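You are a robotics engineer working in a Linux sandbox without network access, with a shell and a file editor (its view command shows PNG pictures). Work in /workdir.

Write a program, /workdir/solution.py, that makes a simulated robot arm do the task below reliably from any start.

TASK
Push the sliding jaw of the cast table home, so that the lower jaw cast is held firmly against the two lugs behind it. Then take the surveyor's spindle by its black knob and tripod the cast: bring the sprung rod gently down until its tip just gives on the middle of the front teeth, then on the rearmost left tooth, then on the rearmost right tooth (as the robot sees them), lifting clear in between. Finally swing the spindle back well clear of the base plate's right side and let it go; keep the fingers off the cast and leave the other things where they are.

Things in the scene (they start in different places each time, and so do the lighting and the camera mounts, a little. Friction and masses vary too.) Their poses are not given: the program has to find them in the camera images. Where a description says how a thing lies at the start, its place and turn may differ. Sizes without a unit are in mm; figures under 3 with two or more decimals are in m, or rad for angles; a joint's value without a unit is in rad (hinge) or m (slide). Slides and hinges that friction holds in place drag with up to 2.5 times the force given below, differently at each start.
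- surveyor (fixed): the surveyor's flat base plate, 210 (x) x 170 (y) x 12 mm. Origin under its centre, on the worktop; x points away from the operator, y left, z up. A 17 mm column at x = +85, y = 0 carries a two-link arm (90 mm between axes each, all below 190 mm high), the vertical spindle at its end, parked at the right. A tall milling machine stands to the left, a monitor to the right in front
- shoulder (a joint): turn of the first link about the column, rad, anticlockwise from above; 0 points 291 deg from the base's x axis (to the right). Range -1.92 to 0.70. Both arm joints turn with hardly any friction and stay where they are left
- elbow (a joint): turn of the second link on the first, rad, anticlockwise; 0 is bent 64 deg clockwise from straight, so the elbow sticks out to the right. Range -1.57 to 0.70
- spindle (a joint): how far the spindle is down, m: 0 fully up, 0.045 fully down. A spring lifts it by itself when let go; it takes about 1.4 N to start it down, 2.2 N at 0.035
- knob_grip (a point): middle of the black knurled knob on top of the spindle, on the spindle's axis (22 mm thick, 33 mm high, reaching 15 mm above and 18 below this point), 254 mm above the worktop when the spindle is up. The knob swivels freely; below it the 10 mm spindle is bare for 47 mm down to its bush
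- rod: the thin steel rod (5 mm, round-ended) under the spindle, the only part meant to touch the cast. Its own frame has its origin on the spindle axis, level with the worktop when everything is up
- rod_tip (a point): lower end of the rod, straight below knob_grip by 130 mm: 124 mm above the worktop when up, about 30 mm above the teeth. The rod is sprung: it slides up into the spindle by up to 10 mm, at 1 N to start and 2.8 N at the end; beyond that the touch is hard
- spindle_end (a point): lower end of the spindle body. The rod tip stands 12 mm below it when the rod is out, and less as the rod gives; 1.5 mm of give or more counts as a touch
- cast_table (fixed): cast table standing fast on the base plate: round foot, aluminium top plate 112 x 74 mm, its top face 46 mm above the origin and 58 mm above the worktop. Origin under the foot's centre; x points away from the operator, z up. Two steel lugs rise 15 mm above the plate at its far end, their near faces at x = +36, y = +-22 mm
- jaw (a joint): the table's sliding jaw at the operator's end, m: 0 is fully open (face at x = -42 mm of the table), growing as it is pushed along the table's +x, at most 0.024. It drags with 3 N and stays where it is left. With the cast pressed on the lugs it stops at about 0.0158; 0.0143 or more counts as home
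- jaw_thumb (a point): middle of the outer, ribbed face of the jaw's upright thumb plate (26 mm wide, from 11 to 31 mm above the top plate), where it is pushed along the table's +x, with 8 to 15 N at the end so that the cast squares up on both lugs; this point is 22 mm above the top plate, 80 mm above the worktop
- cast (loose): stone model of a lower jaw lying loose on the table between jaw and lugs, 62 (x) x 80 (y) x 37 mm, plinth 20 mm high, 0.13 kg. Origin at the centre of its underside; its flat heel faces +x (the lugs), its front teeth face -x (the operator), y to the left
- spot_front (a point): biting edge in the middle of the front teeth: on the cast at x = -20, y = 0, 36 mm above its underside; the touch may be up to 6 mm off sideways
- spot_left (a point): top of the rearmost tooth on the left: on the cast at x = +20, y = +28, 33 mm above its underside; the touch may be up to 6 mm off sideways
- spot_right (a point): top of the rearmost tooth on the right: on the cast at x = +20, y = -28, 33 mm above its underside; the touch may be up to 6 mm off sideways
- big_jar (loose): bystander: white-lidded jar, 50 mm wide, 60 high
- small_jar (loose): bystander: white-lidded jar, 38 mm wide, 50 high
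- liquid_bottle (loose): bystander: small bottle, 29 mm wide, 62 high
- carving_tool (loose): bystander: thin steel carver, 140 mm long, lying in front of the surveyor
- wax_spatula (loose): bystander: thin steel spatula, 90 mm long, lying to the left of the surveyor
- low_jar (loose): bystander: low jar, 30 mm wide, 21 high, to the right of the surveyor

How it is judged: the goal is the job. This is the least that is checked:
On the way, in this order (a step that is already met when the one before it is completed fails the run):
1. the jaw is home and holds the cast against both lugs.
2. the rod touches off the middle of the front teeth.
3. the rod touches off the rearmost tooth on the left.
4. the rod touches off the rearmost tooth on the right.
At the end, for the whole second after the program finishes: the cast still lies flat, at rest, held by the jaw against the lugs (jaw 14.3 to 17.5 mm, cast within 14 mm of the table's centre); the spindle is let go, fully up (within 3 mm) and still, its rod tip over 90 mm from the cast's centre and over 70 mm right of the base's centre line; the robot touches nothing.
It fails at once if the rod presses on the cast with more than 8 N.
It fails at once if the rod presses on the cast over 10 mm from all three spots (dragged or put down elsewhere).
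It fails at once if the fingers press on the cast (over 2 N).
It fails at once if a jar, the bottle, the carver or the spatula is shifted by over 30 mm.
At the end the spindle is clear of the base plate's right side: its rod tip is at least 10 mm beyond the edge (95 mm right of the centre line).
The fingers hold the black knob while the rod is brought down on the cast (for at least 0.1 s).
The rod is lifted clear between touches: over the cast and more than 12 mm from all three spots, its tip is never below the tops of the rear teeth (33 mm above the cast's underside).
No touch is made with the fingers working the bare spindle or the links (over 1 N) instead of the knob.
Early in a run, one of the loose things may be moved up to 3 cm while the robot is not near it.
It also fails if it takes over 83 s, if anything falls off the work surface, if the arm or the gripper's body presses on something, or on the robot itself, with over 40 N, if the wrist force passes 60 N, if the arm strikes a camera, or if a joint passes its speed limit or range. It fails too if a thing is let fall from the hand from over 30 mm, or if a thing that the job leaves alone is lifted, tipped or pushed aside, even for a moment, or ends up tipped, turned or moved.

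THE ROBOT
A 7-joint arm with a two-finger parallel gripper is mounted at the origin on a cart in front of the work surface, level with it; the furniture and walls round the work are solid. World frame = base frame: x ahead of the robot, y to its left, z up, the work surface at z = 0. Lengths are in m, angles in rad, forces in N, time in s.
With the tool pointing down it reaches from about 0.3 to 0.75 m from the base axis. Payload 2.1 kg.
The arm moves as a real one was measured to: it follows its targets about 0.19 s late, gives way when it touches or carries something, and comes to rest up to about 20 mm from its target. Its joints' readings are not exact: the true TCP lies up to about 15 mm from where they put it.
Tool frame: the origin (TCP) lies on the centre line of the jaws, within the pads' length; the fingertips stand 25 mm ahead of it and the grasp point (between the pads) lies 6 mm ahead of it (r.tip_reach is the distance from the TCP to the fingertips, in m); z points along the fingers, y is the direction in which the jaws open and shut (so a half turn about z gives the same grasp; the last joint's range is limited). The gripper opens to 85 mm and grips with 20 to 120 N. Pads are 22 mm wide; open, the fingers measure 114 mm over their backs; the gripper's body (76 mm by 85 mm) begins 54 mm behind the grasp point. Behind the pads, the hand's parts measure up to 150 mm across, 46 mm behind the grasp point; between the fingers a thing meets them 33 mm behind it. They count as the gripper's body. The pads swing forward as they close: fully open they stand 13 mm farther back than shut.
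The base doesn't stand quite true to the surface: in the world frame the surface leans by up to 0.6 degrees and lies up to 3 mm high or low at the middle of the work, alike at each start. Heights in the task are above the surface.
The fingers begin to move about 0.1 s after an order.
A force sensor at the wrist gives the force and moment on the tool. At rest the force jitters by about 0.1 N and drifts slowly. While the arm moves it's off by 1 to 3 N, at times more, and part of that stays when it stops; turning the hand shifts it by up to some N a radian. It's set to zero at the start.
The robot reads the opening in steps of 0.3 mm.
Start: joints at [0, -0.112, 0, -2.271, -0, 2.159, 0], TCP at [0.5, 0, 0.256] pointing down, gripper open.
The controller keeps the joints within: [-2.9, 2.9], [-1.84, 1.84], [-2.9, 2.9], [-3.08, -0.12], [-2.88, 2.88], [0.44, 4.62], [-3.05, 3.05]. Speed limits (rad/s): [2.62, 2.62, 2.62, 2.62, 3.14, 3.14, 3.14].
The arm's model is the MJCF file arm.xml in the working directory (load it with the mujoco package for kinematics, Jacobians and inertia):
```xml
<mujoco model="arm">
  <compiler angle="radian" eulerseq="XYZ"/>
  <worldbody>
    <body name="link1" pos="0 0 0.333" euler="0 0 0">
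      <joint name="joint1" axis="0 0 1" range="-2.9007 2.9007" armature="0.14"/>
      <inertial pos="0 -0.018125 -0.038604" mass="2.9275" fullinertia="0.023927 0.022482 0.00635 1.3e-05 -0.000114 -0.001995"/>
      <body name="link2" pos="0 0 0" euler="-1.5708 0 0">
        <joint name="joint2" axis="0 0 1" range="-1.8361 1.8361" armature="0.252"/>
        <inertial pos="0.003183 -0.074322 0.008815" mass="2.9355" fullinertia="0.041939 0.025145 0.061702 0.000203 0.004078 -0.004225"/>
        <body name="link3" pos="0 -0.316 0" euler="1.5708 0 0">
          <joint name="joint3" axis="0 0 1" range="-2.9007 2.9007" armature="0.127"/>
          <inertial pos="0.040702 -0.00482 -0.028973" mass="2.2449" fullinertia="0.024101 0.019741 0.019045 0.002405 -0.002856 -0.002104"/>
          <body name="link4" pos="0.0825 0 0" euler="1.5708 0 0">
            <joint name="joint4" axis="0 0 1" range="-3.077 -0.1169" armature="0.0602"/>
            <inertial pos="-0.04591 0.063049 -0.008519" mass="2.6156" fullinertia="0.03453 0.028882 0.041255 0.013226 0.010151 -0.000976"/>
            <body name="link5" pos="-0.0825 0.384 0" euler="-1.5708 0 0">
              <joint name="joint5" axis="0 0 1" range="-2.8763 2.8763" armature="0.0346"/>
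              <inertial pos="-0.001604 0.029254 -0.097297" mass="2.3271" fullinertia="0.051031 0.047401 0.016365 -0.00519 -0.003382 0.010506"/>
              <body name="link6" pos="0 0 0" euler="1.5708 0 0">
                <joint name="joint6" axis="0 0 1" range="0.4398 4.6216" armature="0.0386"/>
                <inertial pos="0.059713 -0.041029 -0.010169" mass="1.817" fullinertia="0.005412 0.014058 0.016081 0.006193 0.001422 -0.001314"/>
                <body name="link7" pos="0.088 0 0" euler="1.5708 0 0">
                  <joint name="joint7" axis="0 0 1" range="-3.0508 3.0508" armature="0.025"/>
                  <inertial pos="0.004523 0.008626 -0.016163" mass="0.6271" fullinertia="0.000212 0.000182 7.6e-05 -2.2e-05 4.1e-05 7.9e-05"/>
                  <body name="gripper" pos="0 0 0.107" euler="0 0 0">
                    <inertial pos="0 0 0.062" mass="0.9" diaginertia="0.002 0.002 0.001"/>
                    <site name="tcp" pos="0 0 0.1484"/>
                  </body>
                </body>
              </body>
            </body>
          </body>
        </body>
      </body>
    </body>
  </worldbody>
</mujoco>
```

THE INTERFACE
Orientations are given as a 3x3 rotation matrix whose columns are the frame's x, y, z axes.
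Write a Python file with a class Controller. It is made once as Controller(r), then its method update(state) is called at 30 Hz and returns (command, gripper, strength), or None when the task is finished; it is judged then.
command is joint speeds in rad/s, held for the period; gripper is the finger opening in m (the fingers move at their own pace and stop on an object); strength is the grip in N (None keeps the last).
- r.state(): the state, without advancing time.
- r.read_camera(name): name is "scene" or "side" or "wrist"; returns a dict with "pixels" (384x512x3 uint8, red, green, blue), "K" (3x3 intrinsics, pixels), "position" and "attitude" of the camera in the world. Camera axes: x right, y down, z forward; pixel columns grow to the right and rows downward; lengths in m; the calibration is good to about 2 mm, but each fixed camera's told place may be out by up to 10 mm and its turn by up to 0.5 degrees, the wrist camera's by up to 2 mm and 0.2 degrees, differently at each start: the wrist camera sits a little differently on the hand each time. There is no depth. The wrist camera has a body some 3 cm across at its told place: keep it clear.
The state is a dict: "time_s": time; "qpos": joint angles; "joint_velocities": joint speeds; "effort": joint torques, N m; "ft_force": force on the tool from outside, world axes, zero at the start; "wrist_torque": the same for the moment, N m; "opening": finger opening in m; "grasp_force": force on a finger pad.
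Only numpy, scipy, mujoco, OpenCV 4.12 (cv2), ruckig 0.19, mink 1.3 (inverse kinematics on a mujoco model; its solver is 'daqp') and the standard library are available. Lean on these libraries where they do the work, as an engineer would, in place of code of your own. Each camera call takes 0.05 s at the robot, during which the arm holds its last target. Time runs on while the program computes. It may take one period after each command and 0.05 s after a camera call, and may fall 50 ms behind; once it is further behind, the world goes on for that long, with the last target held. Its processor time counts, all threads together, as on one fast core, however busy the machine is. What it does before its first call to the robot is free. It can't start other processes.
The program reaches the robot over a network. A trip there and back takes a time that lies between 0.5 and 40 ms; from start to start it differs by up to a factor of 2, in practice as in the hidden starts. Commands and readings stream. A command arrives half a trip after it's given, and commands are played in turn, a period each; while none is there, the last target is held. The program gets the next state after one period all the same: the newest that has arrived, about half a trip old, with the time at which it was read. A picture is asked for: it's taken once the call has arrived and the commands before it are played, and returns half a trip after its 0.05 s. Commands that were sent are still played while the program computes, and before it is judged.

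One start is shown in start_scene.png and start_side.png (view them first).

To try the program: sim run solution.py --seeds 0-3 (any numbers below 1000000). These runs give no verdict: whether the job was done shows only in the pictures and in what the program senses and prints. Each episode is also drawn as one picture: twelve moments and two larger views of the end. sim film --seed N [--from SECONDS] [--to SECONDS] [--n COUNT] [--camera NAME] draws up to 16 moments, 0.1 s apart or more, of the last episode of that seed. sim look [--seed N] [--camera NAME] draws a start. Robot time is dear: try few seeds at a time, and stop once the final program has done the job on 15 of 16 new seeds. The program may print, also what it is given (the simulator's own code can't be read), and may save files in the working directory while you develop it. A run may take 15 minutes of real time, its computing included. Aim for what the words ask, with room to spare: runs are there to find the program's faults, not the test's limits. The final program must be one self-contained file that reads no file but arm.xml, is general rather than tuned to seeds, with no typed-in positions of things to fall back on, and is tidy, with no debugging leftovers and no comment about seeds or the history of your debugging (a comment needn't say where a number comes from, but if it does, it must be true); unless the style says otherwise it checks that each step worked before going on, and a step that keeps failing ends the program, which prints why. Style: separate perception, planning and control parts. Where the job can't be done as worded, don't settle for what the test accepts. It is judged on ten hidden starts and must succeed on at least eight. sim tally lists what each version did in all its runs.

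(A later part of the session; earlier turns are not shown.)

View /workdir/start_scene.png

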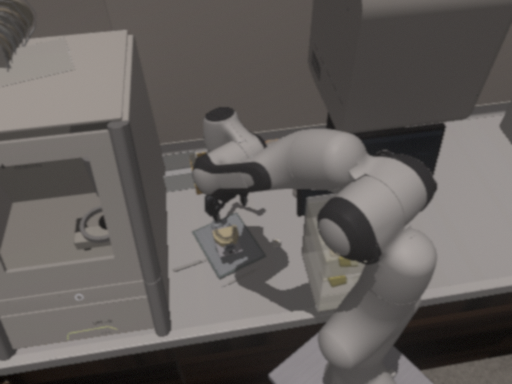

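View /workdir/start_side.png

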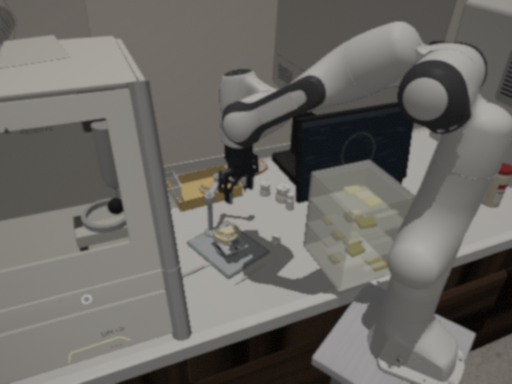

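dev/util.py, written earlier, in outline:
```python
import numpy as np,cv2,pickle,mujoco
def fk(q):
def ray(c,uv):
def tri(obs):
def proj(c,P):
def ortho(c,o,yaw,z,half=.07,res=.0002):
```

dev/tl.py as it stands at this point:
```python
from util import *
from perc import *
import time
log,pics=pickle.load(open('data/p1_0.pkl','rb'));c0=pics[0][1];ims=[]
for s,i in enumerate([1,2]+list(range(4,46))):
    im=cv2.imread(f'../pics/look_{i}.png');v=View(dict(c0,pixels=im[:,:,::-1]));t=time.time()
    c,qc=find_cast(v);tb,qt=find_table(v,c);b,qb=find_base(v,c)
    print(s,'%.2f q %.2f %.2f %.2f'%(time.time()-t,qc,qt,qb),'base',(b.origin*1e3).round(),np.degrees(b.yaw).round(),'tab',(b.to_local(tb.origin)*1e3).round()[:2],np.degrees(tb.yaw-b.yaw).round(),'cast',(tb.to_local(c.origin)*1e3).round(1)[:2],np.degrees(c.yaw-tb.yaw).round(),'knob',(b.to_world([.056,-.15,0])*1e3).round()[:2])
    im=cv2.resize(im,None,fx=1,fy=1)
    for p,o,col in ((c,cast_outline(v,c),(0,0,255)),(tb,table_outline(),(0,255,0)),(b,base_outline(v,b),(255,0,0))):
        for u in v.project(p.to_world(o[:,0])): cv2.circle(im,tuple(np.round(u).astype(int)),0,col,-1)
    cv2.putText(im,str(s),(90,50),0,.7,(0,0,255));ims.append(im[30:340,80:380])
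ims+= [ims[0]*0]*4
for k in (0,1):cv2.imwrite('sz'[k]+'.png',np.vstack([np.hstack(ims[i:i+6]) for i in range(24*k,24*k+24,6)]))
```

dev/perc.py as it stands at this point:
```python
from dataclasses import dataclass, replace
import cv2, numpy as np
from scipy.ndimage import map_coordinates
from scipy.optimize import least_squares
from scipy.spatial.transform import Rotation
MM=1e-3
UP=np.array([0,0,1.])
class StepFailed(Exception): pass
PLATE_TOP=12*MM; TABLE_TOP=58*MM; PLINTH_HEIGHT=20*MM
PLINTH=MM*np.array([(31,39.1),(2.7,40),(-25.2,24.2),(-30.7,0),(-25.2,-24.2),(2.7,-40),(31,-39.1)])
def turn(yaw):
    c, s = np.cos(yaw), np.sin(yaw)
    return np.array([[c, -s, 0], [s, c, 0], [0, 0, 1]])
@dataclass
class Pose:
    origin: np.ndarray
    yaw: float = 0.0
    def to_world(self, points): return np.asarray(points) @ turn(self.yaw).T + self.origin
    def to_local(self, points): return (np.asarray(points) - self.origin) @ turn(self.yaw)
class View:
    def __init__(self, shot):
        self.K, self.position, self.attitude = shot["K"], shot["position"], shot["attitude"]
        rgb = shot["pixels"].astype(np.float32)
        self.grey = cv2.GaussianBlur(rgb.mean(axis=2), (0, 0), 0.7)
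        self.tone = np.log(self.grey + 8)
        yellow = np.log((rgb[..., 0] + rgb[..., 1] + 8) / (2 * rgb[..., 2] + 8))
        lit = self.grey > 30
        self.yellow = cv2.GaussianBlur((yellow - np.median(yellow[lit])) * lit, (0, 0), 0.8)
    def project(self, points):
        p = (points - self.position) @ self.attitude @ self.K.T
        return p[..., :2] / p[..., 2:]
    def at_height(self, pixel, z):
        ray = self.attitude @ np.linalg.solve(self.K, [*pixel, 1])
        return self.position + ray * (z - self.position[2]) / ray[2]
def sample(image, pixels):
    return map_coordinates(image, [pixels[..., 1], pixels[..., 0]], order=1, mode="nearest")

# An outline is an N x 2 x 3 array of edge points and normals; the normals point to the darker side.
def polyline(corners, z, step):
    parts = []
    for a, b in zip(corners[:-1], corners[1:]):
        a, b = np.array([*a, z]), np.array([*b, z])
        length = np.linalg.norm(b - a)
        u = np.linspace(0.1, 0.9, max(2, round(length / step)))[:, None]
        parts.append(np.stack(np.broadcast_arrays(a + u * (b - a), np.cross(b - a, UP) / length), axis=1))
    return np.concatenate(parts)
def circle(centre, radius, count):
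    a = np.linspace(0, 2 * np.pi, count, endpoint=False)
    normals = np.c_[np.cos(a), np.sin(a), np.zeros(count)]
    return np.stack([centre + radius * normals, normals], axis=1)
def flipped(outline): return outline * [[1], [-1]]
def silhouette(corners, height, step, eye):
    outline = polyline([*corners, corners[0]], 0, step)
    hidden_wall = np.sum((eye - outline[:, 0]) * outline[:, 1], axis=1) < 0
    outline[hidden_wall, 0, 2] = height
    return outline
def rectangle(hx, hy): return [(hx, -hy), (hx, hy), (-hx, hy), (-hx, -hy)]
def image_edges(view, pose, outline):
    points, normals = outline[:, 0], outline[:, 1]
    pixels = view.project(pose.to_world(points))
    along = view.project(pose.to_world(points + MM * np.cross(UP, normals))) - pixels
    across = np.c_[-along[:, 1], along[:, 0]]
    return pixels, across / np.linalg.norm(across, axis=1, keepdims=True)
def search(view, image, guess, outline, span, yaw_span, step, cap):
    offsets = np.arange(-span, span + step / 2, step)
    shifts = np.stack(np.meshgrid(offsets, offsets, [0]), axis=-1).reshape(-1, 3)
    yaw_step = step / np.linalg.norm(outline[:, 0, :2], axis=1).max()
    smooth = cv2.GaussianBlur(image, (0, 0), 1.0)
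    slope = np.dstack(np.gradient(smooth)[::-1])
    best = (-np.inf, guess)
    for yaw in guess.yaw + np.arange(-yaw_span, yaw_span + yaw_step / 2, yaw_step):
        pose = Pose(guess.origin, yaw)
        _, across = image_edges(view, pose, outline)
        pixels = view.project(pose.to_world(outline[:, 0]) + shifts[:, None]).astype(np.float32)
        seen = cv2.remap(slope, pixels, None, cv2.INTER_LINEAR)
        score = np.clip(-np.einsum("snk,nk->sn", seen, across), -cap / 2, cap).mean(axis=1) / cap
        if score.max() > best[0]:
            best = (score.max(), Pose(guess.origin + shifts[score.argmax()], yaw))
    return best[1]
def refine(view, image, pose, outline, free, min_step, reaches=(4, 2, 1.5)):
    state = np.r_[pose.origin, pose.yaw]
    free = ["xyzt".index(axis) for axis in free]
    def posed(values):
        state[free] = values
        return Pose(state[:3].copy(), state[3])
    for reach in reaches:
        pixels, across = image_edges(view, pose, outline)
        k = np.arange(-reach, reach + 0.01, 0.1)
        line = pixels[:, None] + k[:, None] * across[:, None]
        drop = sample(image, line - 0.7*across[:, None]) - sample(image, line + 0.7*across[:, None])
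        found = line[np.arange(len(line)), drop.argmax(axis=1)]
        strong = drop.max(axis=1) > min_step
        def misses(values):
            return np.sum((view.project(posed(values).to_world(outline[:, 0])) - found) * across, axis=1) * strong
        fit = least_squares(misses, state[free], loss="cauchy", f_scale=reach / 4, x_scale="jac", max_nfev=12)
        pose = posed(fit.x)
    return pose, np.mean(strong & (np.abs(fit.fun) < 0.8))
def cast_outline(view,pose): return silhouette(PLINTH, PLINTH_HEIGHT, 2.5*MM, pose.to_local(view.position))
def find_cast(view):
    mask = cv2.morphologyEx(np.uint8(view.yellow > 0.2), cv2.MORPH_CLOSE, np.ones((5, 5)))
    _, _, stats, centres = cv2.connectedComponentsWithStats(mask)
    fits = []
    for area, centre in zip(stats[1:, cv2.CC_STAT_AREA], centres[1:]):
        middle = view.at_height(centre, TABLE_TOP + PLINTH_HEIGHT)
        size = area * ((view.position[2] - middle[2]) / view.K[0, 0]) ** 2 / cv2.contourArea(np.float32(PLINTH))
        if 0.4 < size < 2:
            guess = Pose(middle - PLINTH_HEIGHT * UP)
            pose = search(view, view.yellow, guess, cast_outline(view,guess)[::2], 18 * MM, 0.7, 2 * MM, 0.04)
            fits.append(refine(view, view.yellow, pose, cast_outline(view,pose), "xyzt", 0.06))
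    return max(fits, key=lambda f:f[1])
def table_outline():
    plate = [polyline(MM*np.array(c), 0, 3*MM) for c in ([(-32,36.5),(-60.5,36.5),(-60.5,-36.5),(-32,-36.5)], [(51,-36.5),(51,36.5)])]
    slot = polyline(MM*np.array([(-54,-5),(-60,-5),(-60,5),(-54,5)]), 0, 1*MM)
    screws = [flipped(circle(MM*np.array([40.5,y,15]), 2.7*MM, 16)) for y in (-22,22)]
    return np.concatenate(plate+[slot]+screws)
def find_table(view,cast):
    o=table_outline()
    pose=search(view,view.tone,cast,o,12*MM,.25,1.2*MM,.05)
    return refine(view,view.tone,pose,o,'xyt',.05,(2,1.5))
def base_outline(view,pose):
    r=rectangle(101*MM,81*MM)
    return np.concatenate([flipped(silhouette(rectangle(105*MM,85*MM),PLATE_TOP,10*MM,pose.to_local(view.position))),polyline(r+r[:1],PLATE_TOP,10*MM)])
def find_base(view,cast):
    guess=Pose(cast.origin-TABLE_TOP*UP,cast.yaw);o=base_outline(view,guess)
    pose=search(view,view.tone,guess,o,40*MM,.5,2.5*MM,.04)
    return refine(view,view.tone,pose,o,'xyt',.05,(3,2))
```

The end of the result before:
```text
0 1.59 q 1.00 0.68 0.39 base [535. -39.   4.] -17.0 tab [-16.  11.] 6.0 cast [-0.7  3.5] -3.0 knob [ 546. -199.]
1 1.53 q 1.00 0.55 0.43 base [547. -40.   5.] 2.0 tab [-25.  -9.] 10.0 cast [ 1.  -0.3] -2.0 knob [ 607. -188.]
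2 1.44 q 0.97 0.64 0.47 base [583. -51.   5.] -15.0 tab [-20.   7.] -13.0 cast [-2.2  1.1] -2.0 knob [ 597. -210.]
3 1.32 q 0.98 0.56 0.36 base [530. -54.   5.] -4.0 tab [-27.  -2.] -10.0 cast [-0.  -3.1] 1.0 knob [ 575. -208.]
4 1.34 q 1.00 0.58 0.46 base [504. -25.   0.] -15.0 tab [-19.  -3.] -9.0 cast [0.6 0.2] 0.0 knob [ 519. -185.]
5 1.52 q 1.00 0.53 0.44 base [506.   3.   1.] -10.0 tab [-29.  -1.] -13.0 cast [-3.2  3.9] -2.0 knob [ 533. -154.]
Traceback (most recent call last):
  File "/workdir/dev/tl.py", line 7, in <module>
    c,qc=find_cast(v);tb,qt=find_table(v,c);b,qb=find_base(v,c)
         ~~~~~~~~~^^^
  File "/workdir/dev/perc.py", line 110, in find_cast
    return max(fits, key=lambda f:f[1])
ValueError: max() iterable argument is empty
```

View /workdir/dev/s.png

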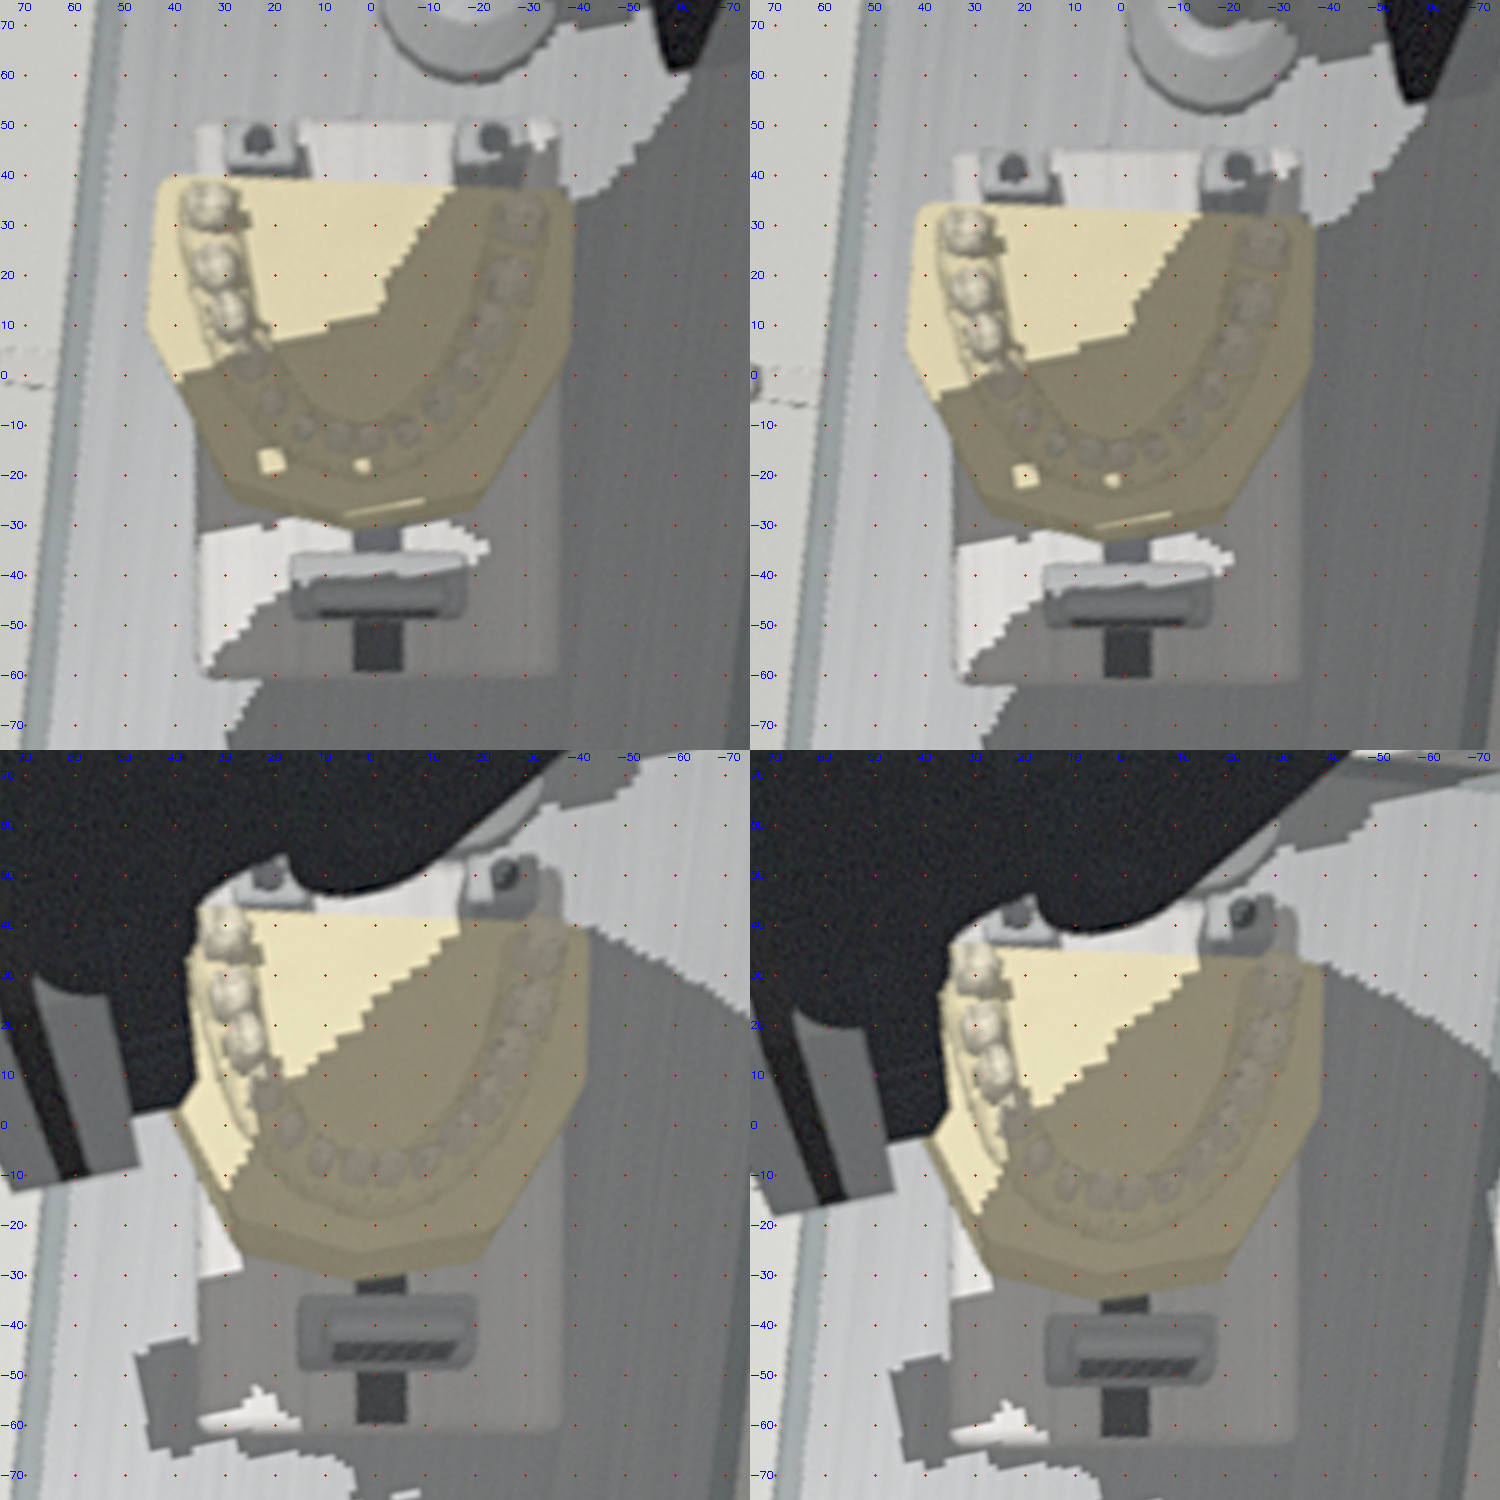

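```bash
cd /workdir/dev; python - <<'E'
from util import *
ims=[];raw=[]
for s,i in enumerate([1,2]+list(range(4,46))):
    im=cv2.imread(f'../pics/look_{i}.png');p=im.astype('f4')+4;y=np.log((p[...,1]*.7+.3*p[...,2])/p[...,0]);lit=p.mean(2)>34;y=(y-np.median(y[lit]))*lit
    ims.append(cv2.resize(cv2.cvtColor(np.clip(y*400+80,0,255).astype('u1'),8)[30:340,40:380],None,fx=.6,fy=.6));raw.append(cv2.resize(im[30:340,40:380],None,fx=.6,fy=.6))
for n,I in (('s',ims),('z',raw)):
    I+=[I[0]*0]*4;cv2.imwrite(n+'.png',np.vstack([np.hstack(I[i:i+8]) for i in range(0,48,8)]))
E
```

View /workdir/dev/s.png

View /workdir/dev/z.png

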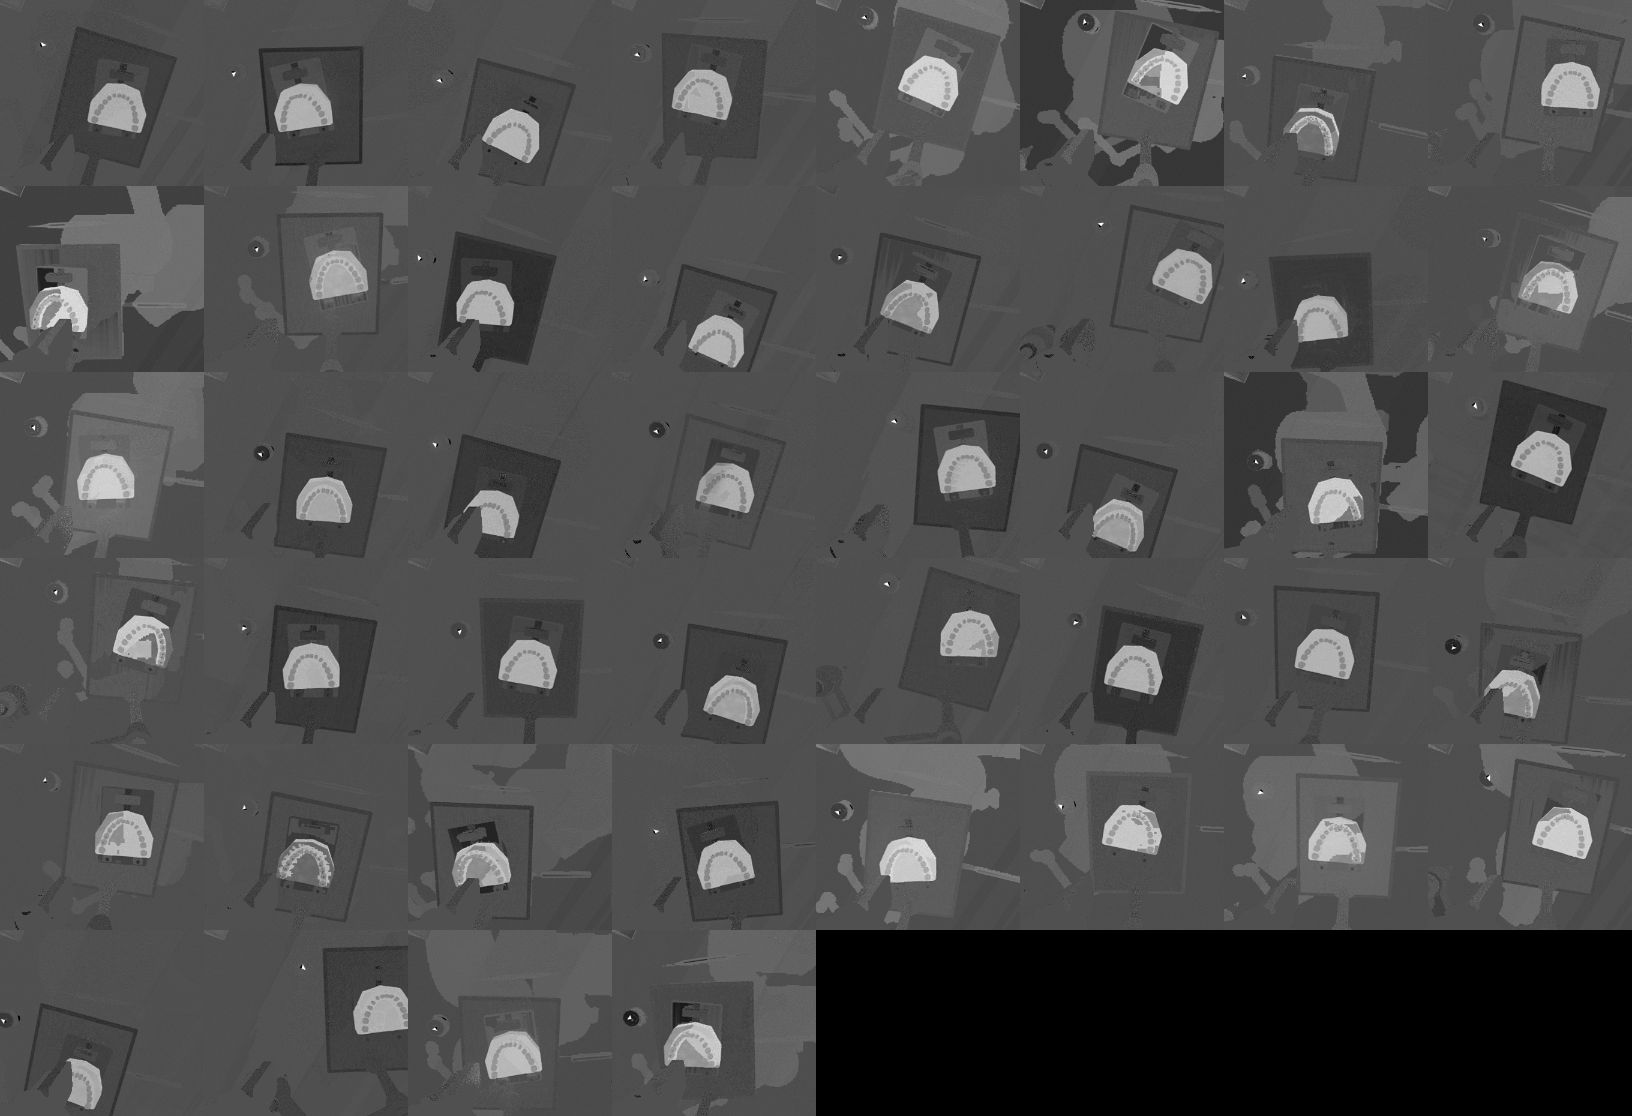

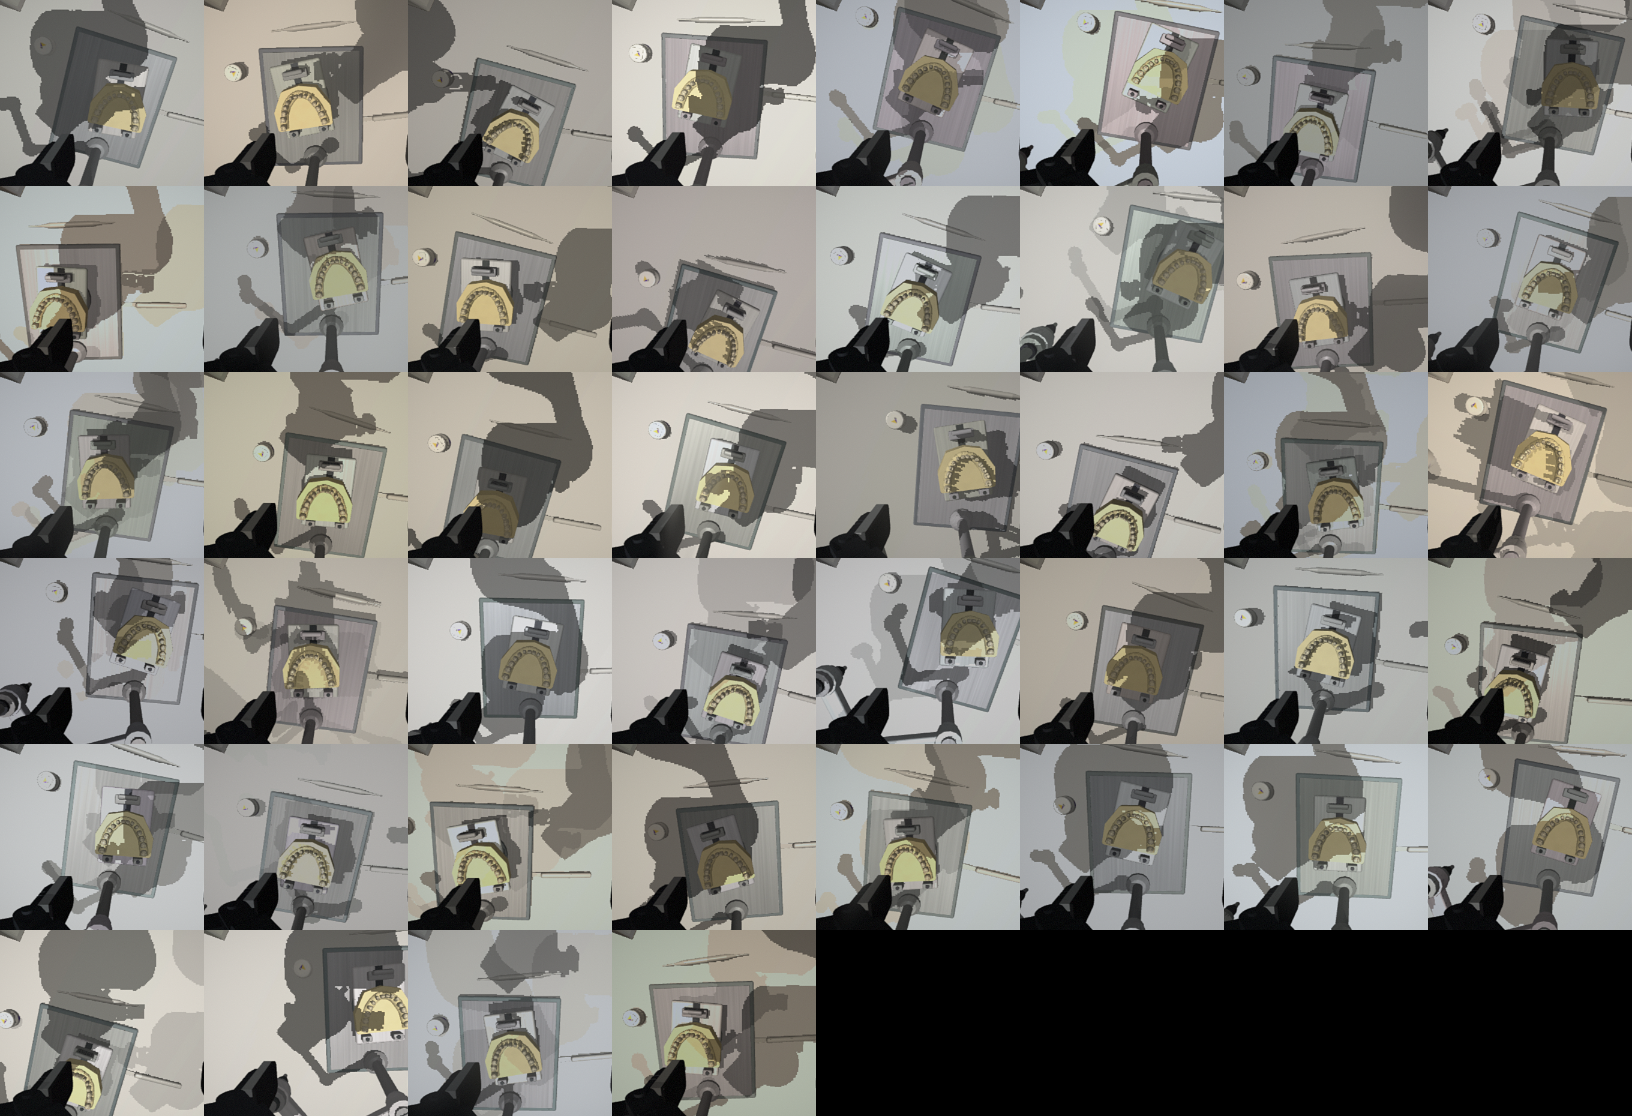

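```bash
cd /workdir/dev; python - <<'E'
s=open('perc.py').read()
a=s.index('def find_cast');b=s.index('def table_outline')
s=s[:a]+'''def spot_cast(view):
    cell = 2 * MM
    height = TABLE_TOP + PLINTH_HEIGHT / 2
    offsets = np.arange(-110, 111) * cell
    grid = view.at_height(view.K[:2, 2], height) + np.stack(np.meshgrid(offsets, offsets, [0]), axis=-1)[:, :, 0]
    plan = cv2.remap(view.yellow, view.project(grid).astype(np.float32), None, cv2.INTER_LINEAR)
    plan = np.clip(plan, 0, 0.25) * (plan < 0.65)
    best = (-np.inf, None)
    for yaw in np.radians(np.arange(-45, 46, 5)):
        corners = PLINTH @ turn(yaw)[:2, :2].T / cell + 30
        inside = cv2.fillConvexPoly(np.zeros((61, 61), np.float32), np.int32(corners * 16), 1, shift=4)
        around = cv2.dilate(inside, np.ones((7, 7))) - inside
        score = cv2.filter2D(plan, -1, inside / inside.sum() - around / around.sum())
        _, peak, _, (col, row) = cv2.minMaxLoc(score)
        if peak > best[0]:
            best = (peak, Pose(grid[row, col] - PLINTH_HEIGHT / 2 * UP, yaw))
    return best[1]
def find_cast(view,guess=None):
    guess=guess or spot_cast(view)
    return refine(view, view.yellow, guess, cast_outline(view,guess), "xyzt", 0.03,(7,4,2,1.5))
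'''+s[b:]
s=s.replace("(rgb[..., 0] + rgb[..., 1] + 8) / (2 * rgb[..., 2] + 8)","(0.3 * rgb[..., 0] + 0.7 * rgb[..., 1] + 4) / (rgb[..., 2] + 4)")
a=s.index('def search');b=s.index('def refine')
s=s[:a]+'''def search(view, image, guess, outline, span, yaw_span, step, cap):
    offsets = np.arange(-span, span + step / 2, step)
    shifts = np.stack(np.meshgrid(offsets, offsets), axis=-1).reshape(-1, 2).astype(np.float32)
    yaw_step = 1.5 * step / np.linalg.norm(outline[:, 0, :2], axis=1).max()
    slope_v, slope_u = np.gradient(cv2.GaussianBlur(image, (0, 0), 1.0))
    best = (-np.inf, guess)
    for yaw in guess.yaw + np.arange(-yaw_span, yaw_span + yaw_step / 2, yaw_step):
        pose = Pose(guess.origin, yaw)
        pixels, across = image_edges(view, pose, outline)
        points = pose.to_world(outline[:, 0])
        rates = np.float32([(view.project(points + MM * axis) - pixels) / MM for axis in np.eye(3)[:2]])
        shifted = np.float32(pixels) + np.tensordot(shifts, rates, 1)
        drop = -sum(cv2.remap(slope, shifted, None, cv2.INTER_LINEAR) * part for slope, part in zip((slope_u, slope_v), np.float32(across.T)))
        score = np.clip(drop, -cap / 2, cap).mean(axis=1)
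        if score.max() > best[0]:
            best = (score.max(), Pose(guess.origin + [*shifts[score.argmax()], 0], yaw))
    return best[1]
'''+s[b:]
s=s.replace("guess=Pose(cast.origin-TABLE_TOP*UP,cast.yaw)","guess=Pose(cast.to_world([22*MM,0,-TABLE_TOP]),cast.yaw)").replace("o,40*MM,.5,2.5*MM,.04","o,25*MM,.35,2*MM,.04").replace("o,12*MM,.25,1.2*MM","o,10*MM,.2,1*MM")
open('perc.py','w').write(s)
E
export OMP_NUM_THREADS=1 OPENBLAS_NUM_THREADS=1; python tl.py
```

View /workdir/dev/s.png

```text
0 0.62 q 1.00 0.68 0.41 base [535. -38.   4.] -17.0 tab [-16.  10.] 7.0 cast [-0.7  3.4] -3.0 knob [ 544. -198.]
1 0.66 q 1.00 0.53 0.47 base [547. -39.   5.] 1.0 tab [-25. -10.] 10.0 cast [ 1.  -0.3] -2.0 knob [ 606. -188.]
2 0.60 q 0.35 0.16 0.32 base [578. -51.  11.] -15.0 tab [-27.  -8.] 11.0 cast [9.1 9.9] 1.0 knob [ 593. -210.]
3 0.57 q 0.98 0.56 0.37 base [530. -54.   5.] -4.0 tab [-27.  -2.] -10.0 cast [-0.  -3.1] 1.0 knob [ 575. -208.]
4 0.59 q 1.00 0.59 0.47 base [505. -25.   0.] -15.0 tab [-19.  -3.] -9.0 cast [0.6 0.2] 0.0 knob [ 518. -185.]
5 0.61 q 1.00 0.55 0.44 base [506.   3.   1.] -10.0 tab [-29.  -1.] -13.0 cast [-3.3  3.9] -1.0 knob [ 533. -154.]
6 0.70 q 0.36 0.56 0.41 base [576. -68.  -1.] -9.0 tab [-15.   3.] -4.0 cast [-0.5 -3. ] -10.0 knob [ 608. -225.]
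7 0.55 q 1.00 0.64 0.44 base [514.  -2.   3.] -12.0 tab [-24.  10.] 9.0 cast [ 0.  -0.3] -1.0 knob [ 538. -160.]
8 0.48 q 0.80 0.55 0.43 base [ 565. -105.    4.] 0.0 tab [-15.  -4.] -5.0 cast [-3.1  0.5] 0.0 knob [ 621. -255.]
9 0.55 q 1.00 0.47 0.44 base [516. -11.   3.] 1.0 tab [-17.  11.] 12.0 cast [-3.7 -0.3] -2.0 knob [ 574. -160.]
10 0.55 q 0.90 0.65 0.43 base [561. -80.   3.] -14.0 tab [-21.  -9.] 10.0 cast [-1.3  3.6] -1.0 knob [ 579. -239.]
11 0.62 q 0.71 0.38 0.39 base [615. -57.  11.] -17.0 tab [-29.  13.] -11.0 cast [ 0.3 -0.1] 5.0 knob [ 626. -217.]
12 0.63 q 0.98 0.62 0.41 base [562. -52.   5.] -14.0 tab [-23.  -7.] -11.0 cast [1.4 2.7] 0.0 knob [ 581. -211.]
13 0.58 q 0.96 0.53 0.47 base [518.  26.   3.] -11.0 tab [-28.  12.] -15.0 cast [1.4 3.7] 2.0 knob [ 544. -132.]
14 0.59 q 0.87 0.67 0.41 base [582. -57.   6.] 2.0 tab [-19.   1.] 7.0 cast [-1.4  0.3] -2.0 knob [ 642. -205.]
15 0.61 q 0.96 0.42 0.47 base [532. -17.   5.] -16.0 tab [-19.  -7.] -5.0 cast [-1.3  3.8] 2.0 knob [ 546. -176.]
16 0.49 q 1.00 0.57 0.39 base [544. -33.   5.] -10.0 tab [-18. -12.] 10.0 cast [-4.2  2.6] 2.0 knob [ 573. -191.]
17 0.49 q 0.97 0.68 0.41 base [580. -17.   6.] -9.0 tab [-25.  -1.] 3.0 cast [ 0.4 -4. ] 1.0 knob [ 612. -174.]
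18 0.51 q 0.36 0.19 0.27 base [589. -73.   5.] -18.0 tab [-15.  -9.] -32.0 cast [-4.1 11.5] 7.0 knob [ 597. -233.]
19 0.52 q 1.00 0.58 0.37 base [557. -42.   4.] -16.0 tab [-24.   6.] 1.0 cast [-2.1  3.4] -0.0 knob [ 570. -202.]
20 0.58 q 0.98 0.54 0.45 base [531.  31.   5.] -5.0 tab [-22. -10.] 14.0 cast [-0.8 -0.3] -1.0 knob [ 573. -124.]
21 0.58 q 0.34 0.30 0.31 base [608. -63. -15.] -15.0 tab [-13.  13.] -7.0 cast [ 3.5 -5.4] 13.0 knob [ 624. -222.]
22 0.64 q 0.93 0.62 0.36 base [581. -46.   5.] -2.0 tab [-21.  13.] 10.0 cast [-3.5  0.5] -2.0 knob [ 631. -198.]
23 0.50 q 1.00 0.57 0.39 base [506. -36.   5.] -14.0 tab [-19.   9.] -8.0 cast [ 0.3 -0.2] -1.0 knob [ 523. -195.]
24 0.57 q 0.83 0.50 0.48 base [505.   9.   1.] -5.0 tab [-20.   3.] -12.0 cast [-0.1  2.7] -0.0 knob [ 547. -145.]
25 0.66 q 1.00 0.68 0.45 base [558. -34.   4.] -9.0 tab [-29.  -6.] 8.0 cast [-3.5 -2.2] 3.0 knob [ 591. -190.]
26 0.58 q 1.00 0.55 0.41 base [537. -16.   4.] -1.0 tab [-15.   1.] -9.0 cast [-0.8 -2.6] -1.0 knob [ 589. -168.]
27 0.62 q 0.95 0.67 0.35 base [588. -30.   5.] -10.0 tab [-14.   8.] -9.0 cast [-2.   3.6] -2.0 knob [ 618. -187.]
28 0.71 q 0.98 0.54 0.45 base [508.  19.   1.] -17.0 tab [-29.  -2.] 13.0 cast [-0.8  2. ] 2.0 knob [ 519. -140.]
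29 0.63 q 0.98 0.61 0.39 base [561. -19.   5.] -11.0 tab [-27. -11.] -3.0 cast [-4.  -2.1] 1.0 knob [ 587. -177.]
30 0.70 q 0.99 0.45 0.42 base [521. -53.   3.] -4.0 tab [-14.   8.] -11.0 cast [-2.3  0.6] 1.0 knob [ 566. -207.]
31 0.65 q 0.39 0.26 0.17 base [608. -61.   7.] -23.0 tab [-32. -11.] -22.0 cast [-0.4 -8.9] 3.0 knob [ 600. -221.]
32 0.59 q 0.99 0.52 0.51 base [513. -28.   4.] -10.0 tab [-18.  13.] 5.0 cast [ 0.7 -0.5] 0.0 knob [ 543. -185.]
33 0.59 q 0.94 0.62 0.43 base [561. -43.   5.] -12.0 tab [-19.  -4.] 2.0 cast [-2.7  0. ] -2.0 knob [ 585. -202.]
34 0.69 q 0.38 0.23 0.38 base [ 567. -100.   -1.] -2.0 tab [-10.  17.] -31.0 cast [-8.6 -7.6] 13.0 knob [ 617. -252.]
35 0.62 q 0.96 0.68 0.39 base [569. -22.   3.] 5.0 tab [-27. -11.] 12.0 cast [0.5 3.2] -2.0 knob [ 637. -167.]
36 0.63 q 0.94 0.65 0.44 base [557. -59.   4.] -9.0 tab [-17.   0.] 11.0 cast [-2.8 -2.8] -0.0 knob [ 589. -216.]
37 0.67 q 1.00 0.60 0.51 base [518. -24.   1.] -1.0 tab [-23.  -1.] -12.0 cast [-3.5 -3.4] 1.0 knob [ 570. -175.]
38 0.65 q 0.99 0.43 0.48 base [523. -17.   3.] -3.0 tab [-14. -11.] 0.0 cast [-1.3 -0.4] -2.0 knob [ 571. -170.]
39 0.65 q 1.00 0.54 0.46 base [511.  -7.   2.] -10.0 tab [-20.   7.] -7.0 cast [1.4 1.3] 1.0 knob [ 539. -164.]
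40 0.66 q 0.39 0.46 0.37 base [ 612. -102.   -1.] -16.0 tab [-20.   9.] -5.0 cast [0.5 6.3] -11.0 knob [ 625. -261.]
41 0.70 q 1.00 0.51 0.34 base [501.  63.   4.] 2.0 tab [-16.  -1.] 3.0 cast [-1.8  0.8] 2.0 knob [563. -85.]
42 0.67 q 0.99 0.72 0.45 base [577. -53.   5.] -2.0 tab [-25.  11.] 9.0 cast [-3.1 -0.4] 3.0 knob [ 628. -205.]
43 0.68 q 0.90 0.66 0.39 base [556. -67.   4.] 2.0 tab [-19.  -7.] -7.0 cast [-1.6 -0.8] 2.0 knob [ 616. -216.]
```

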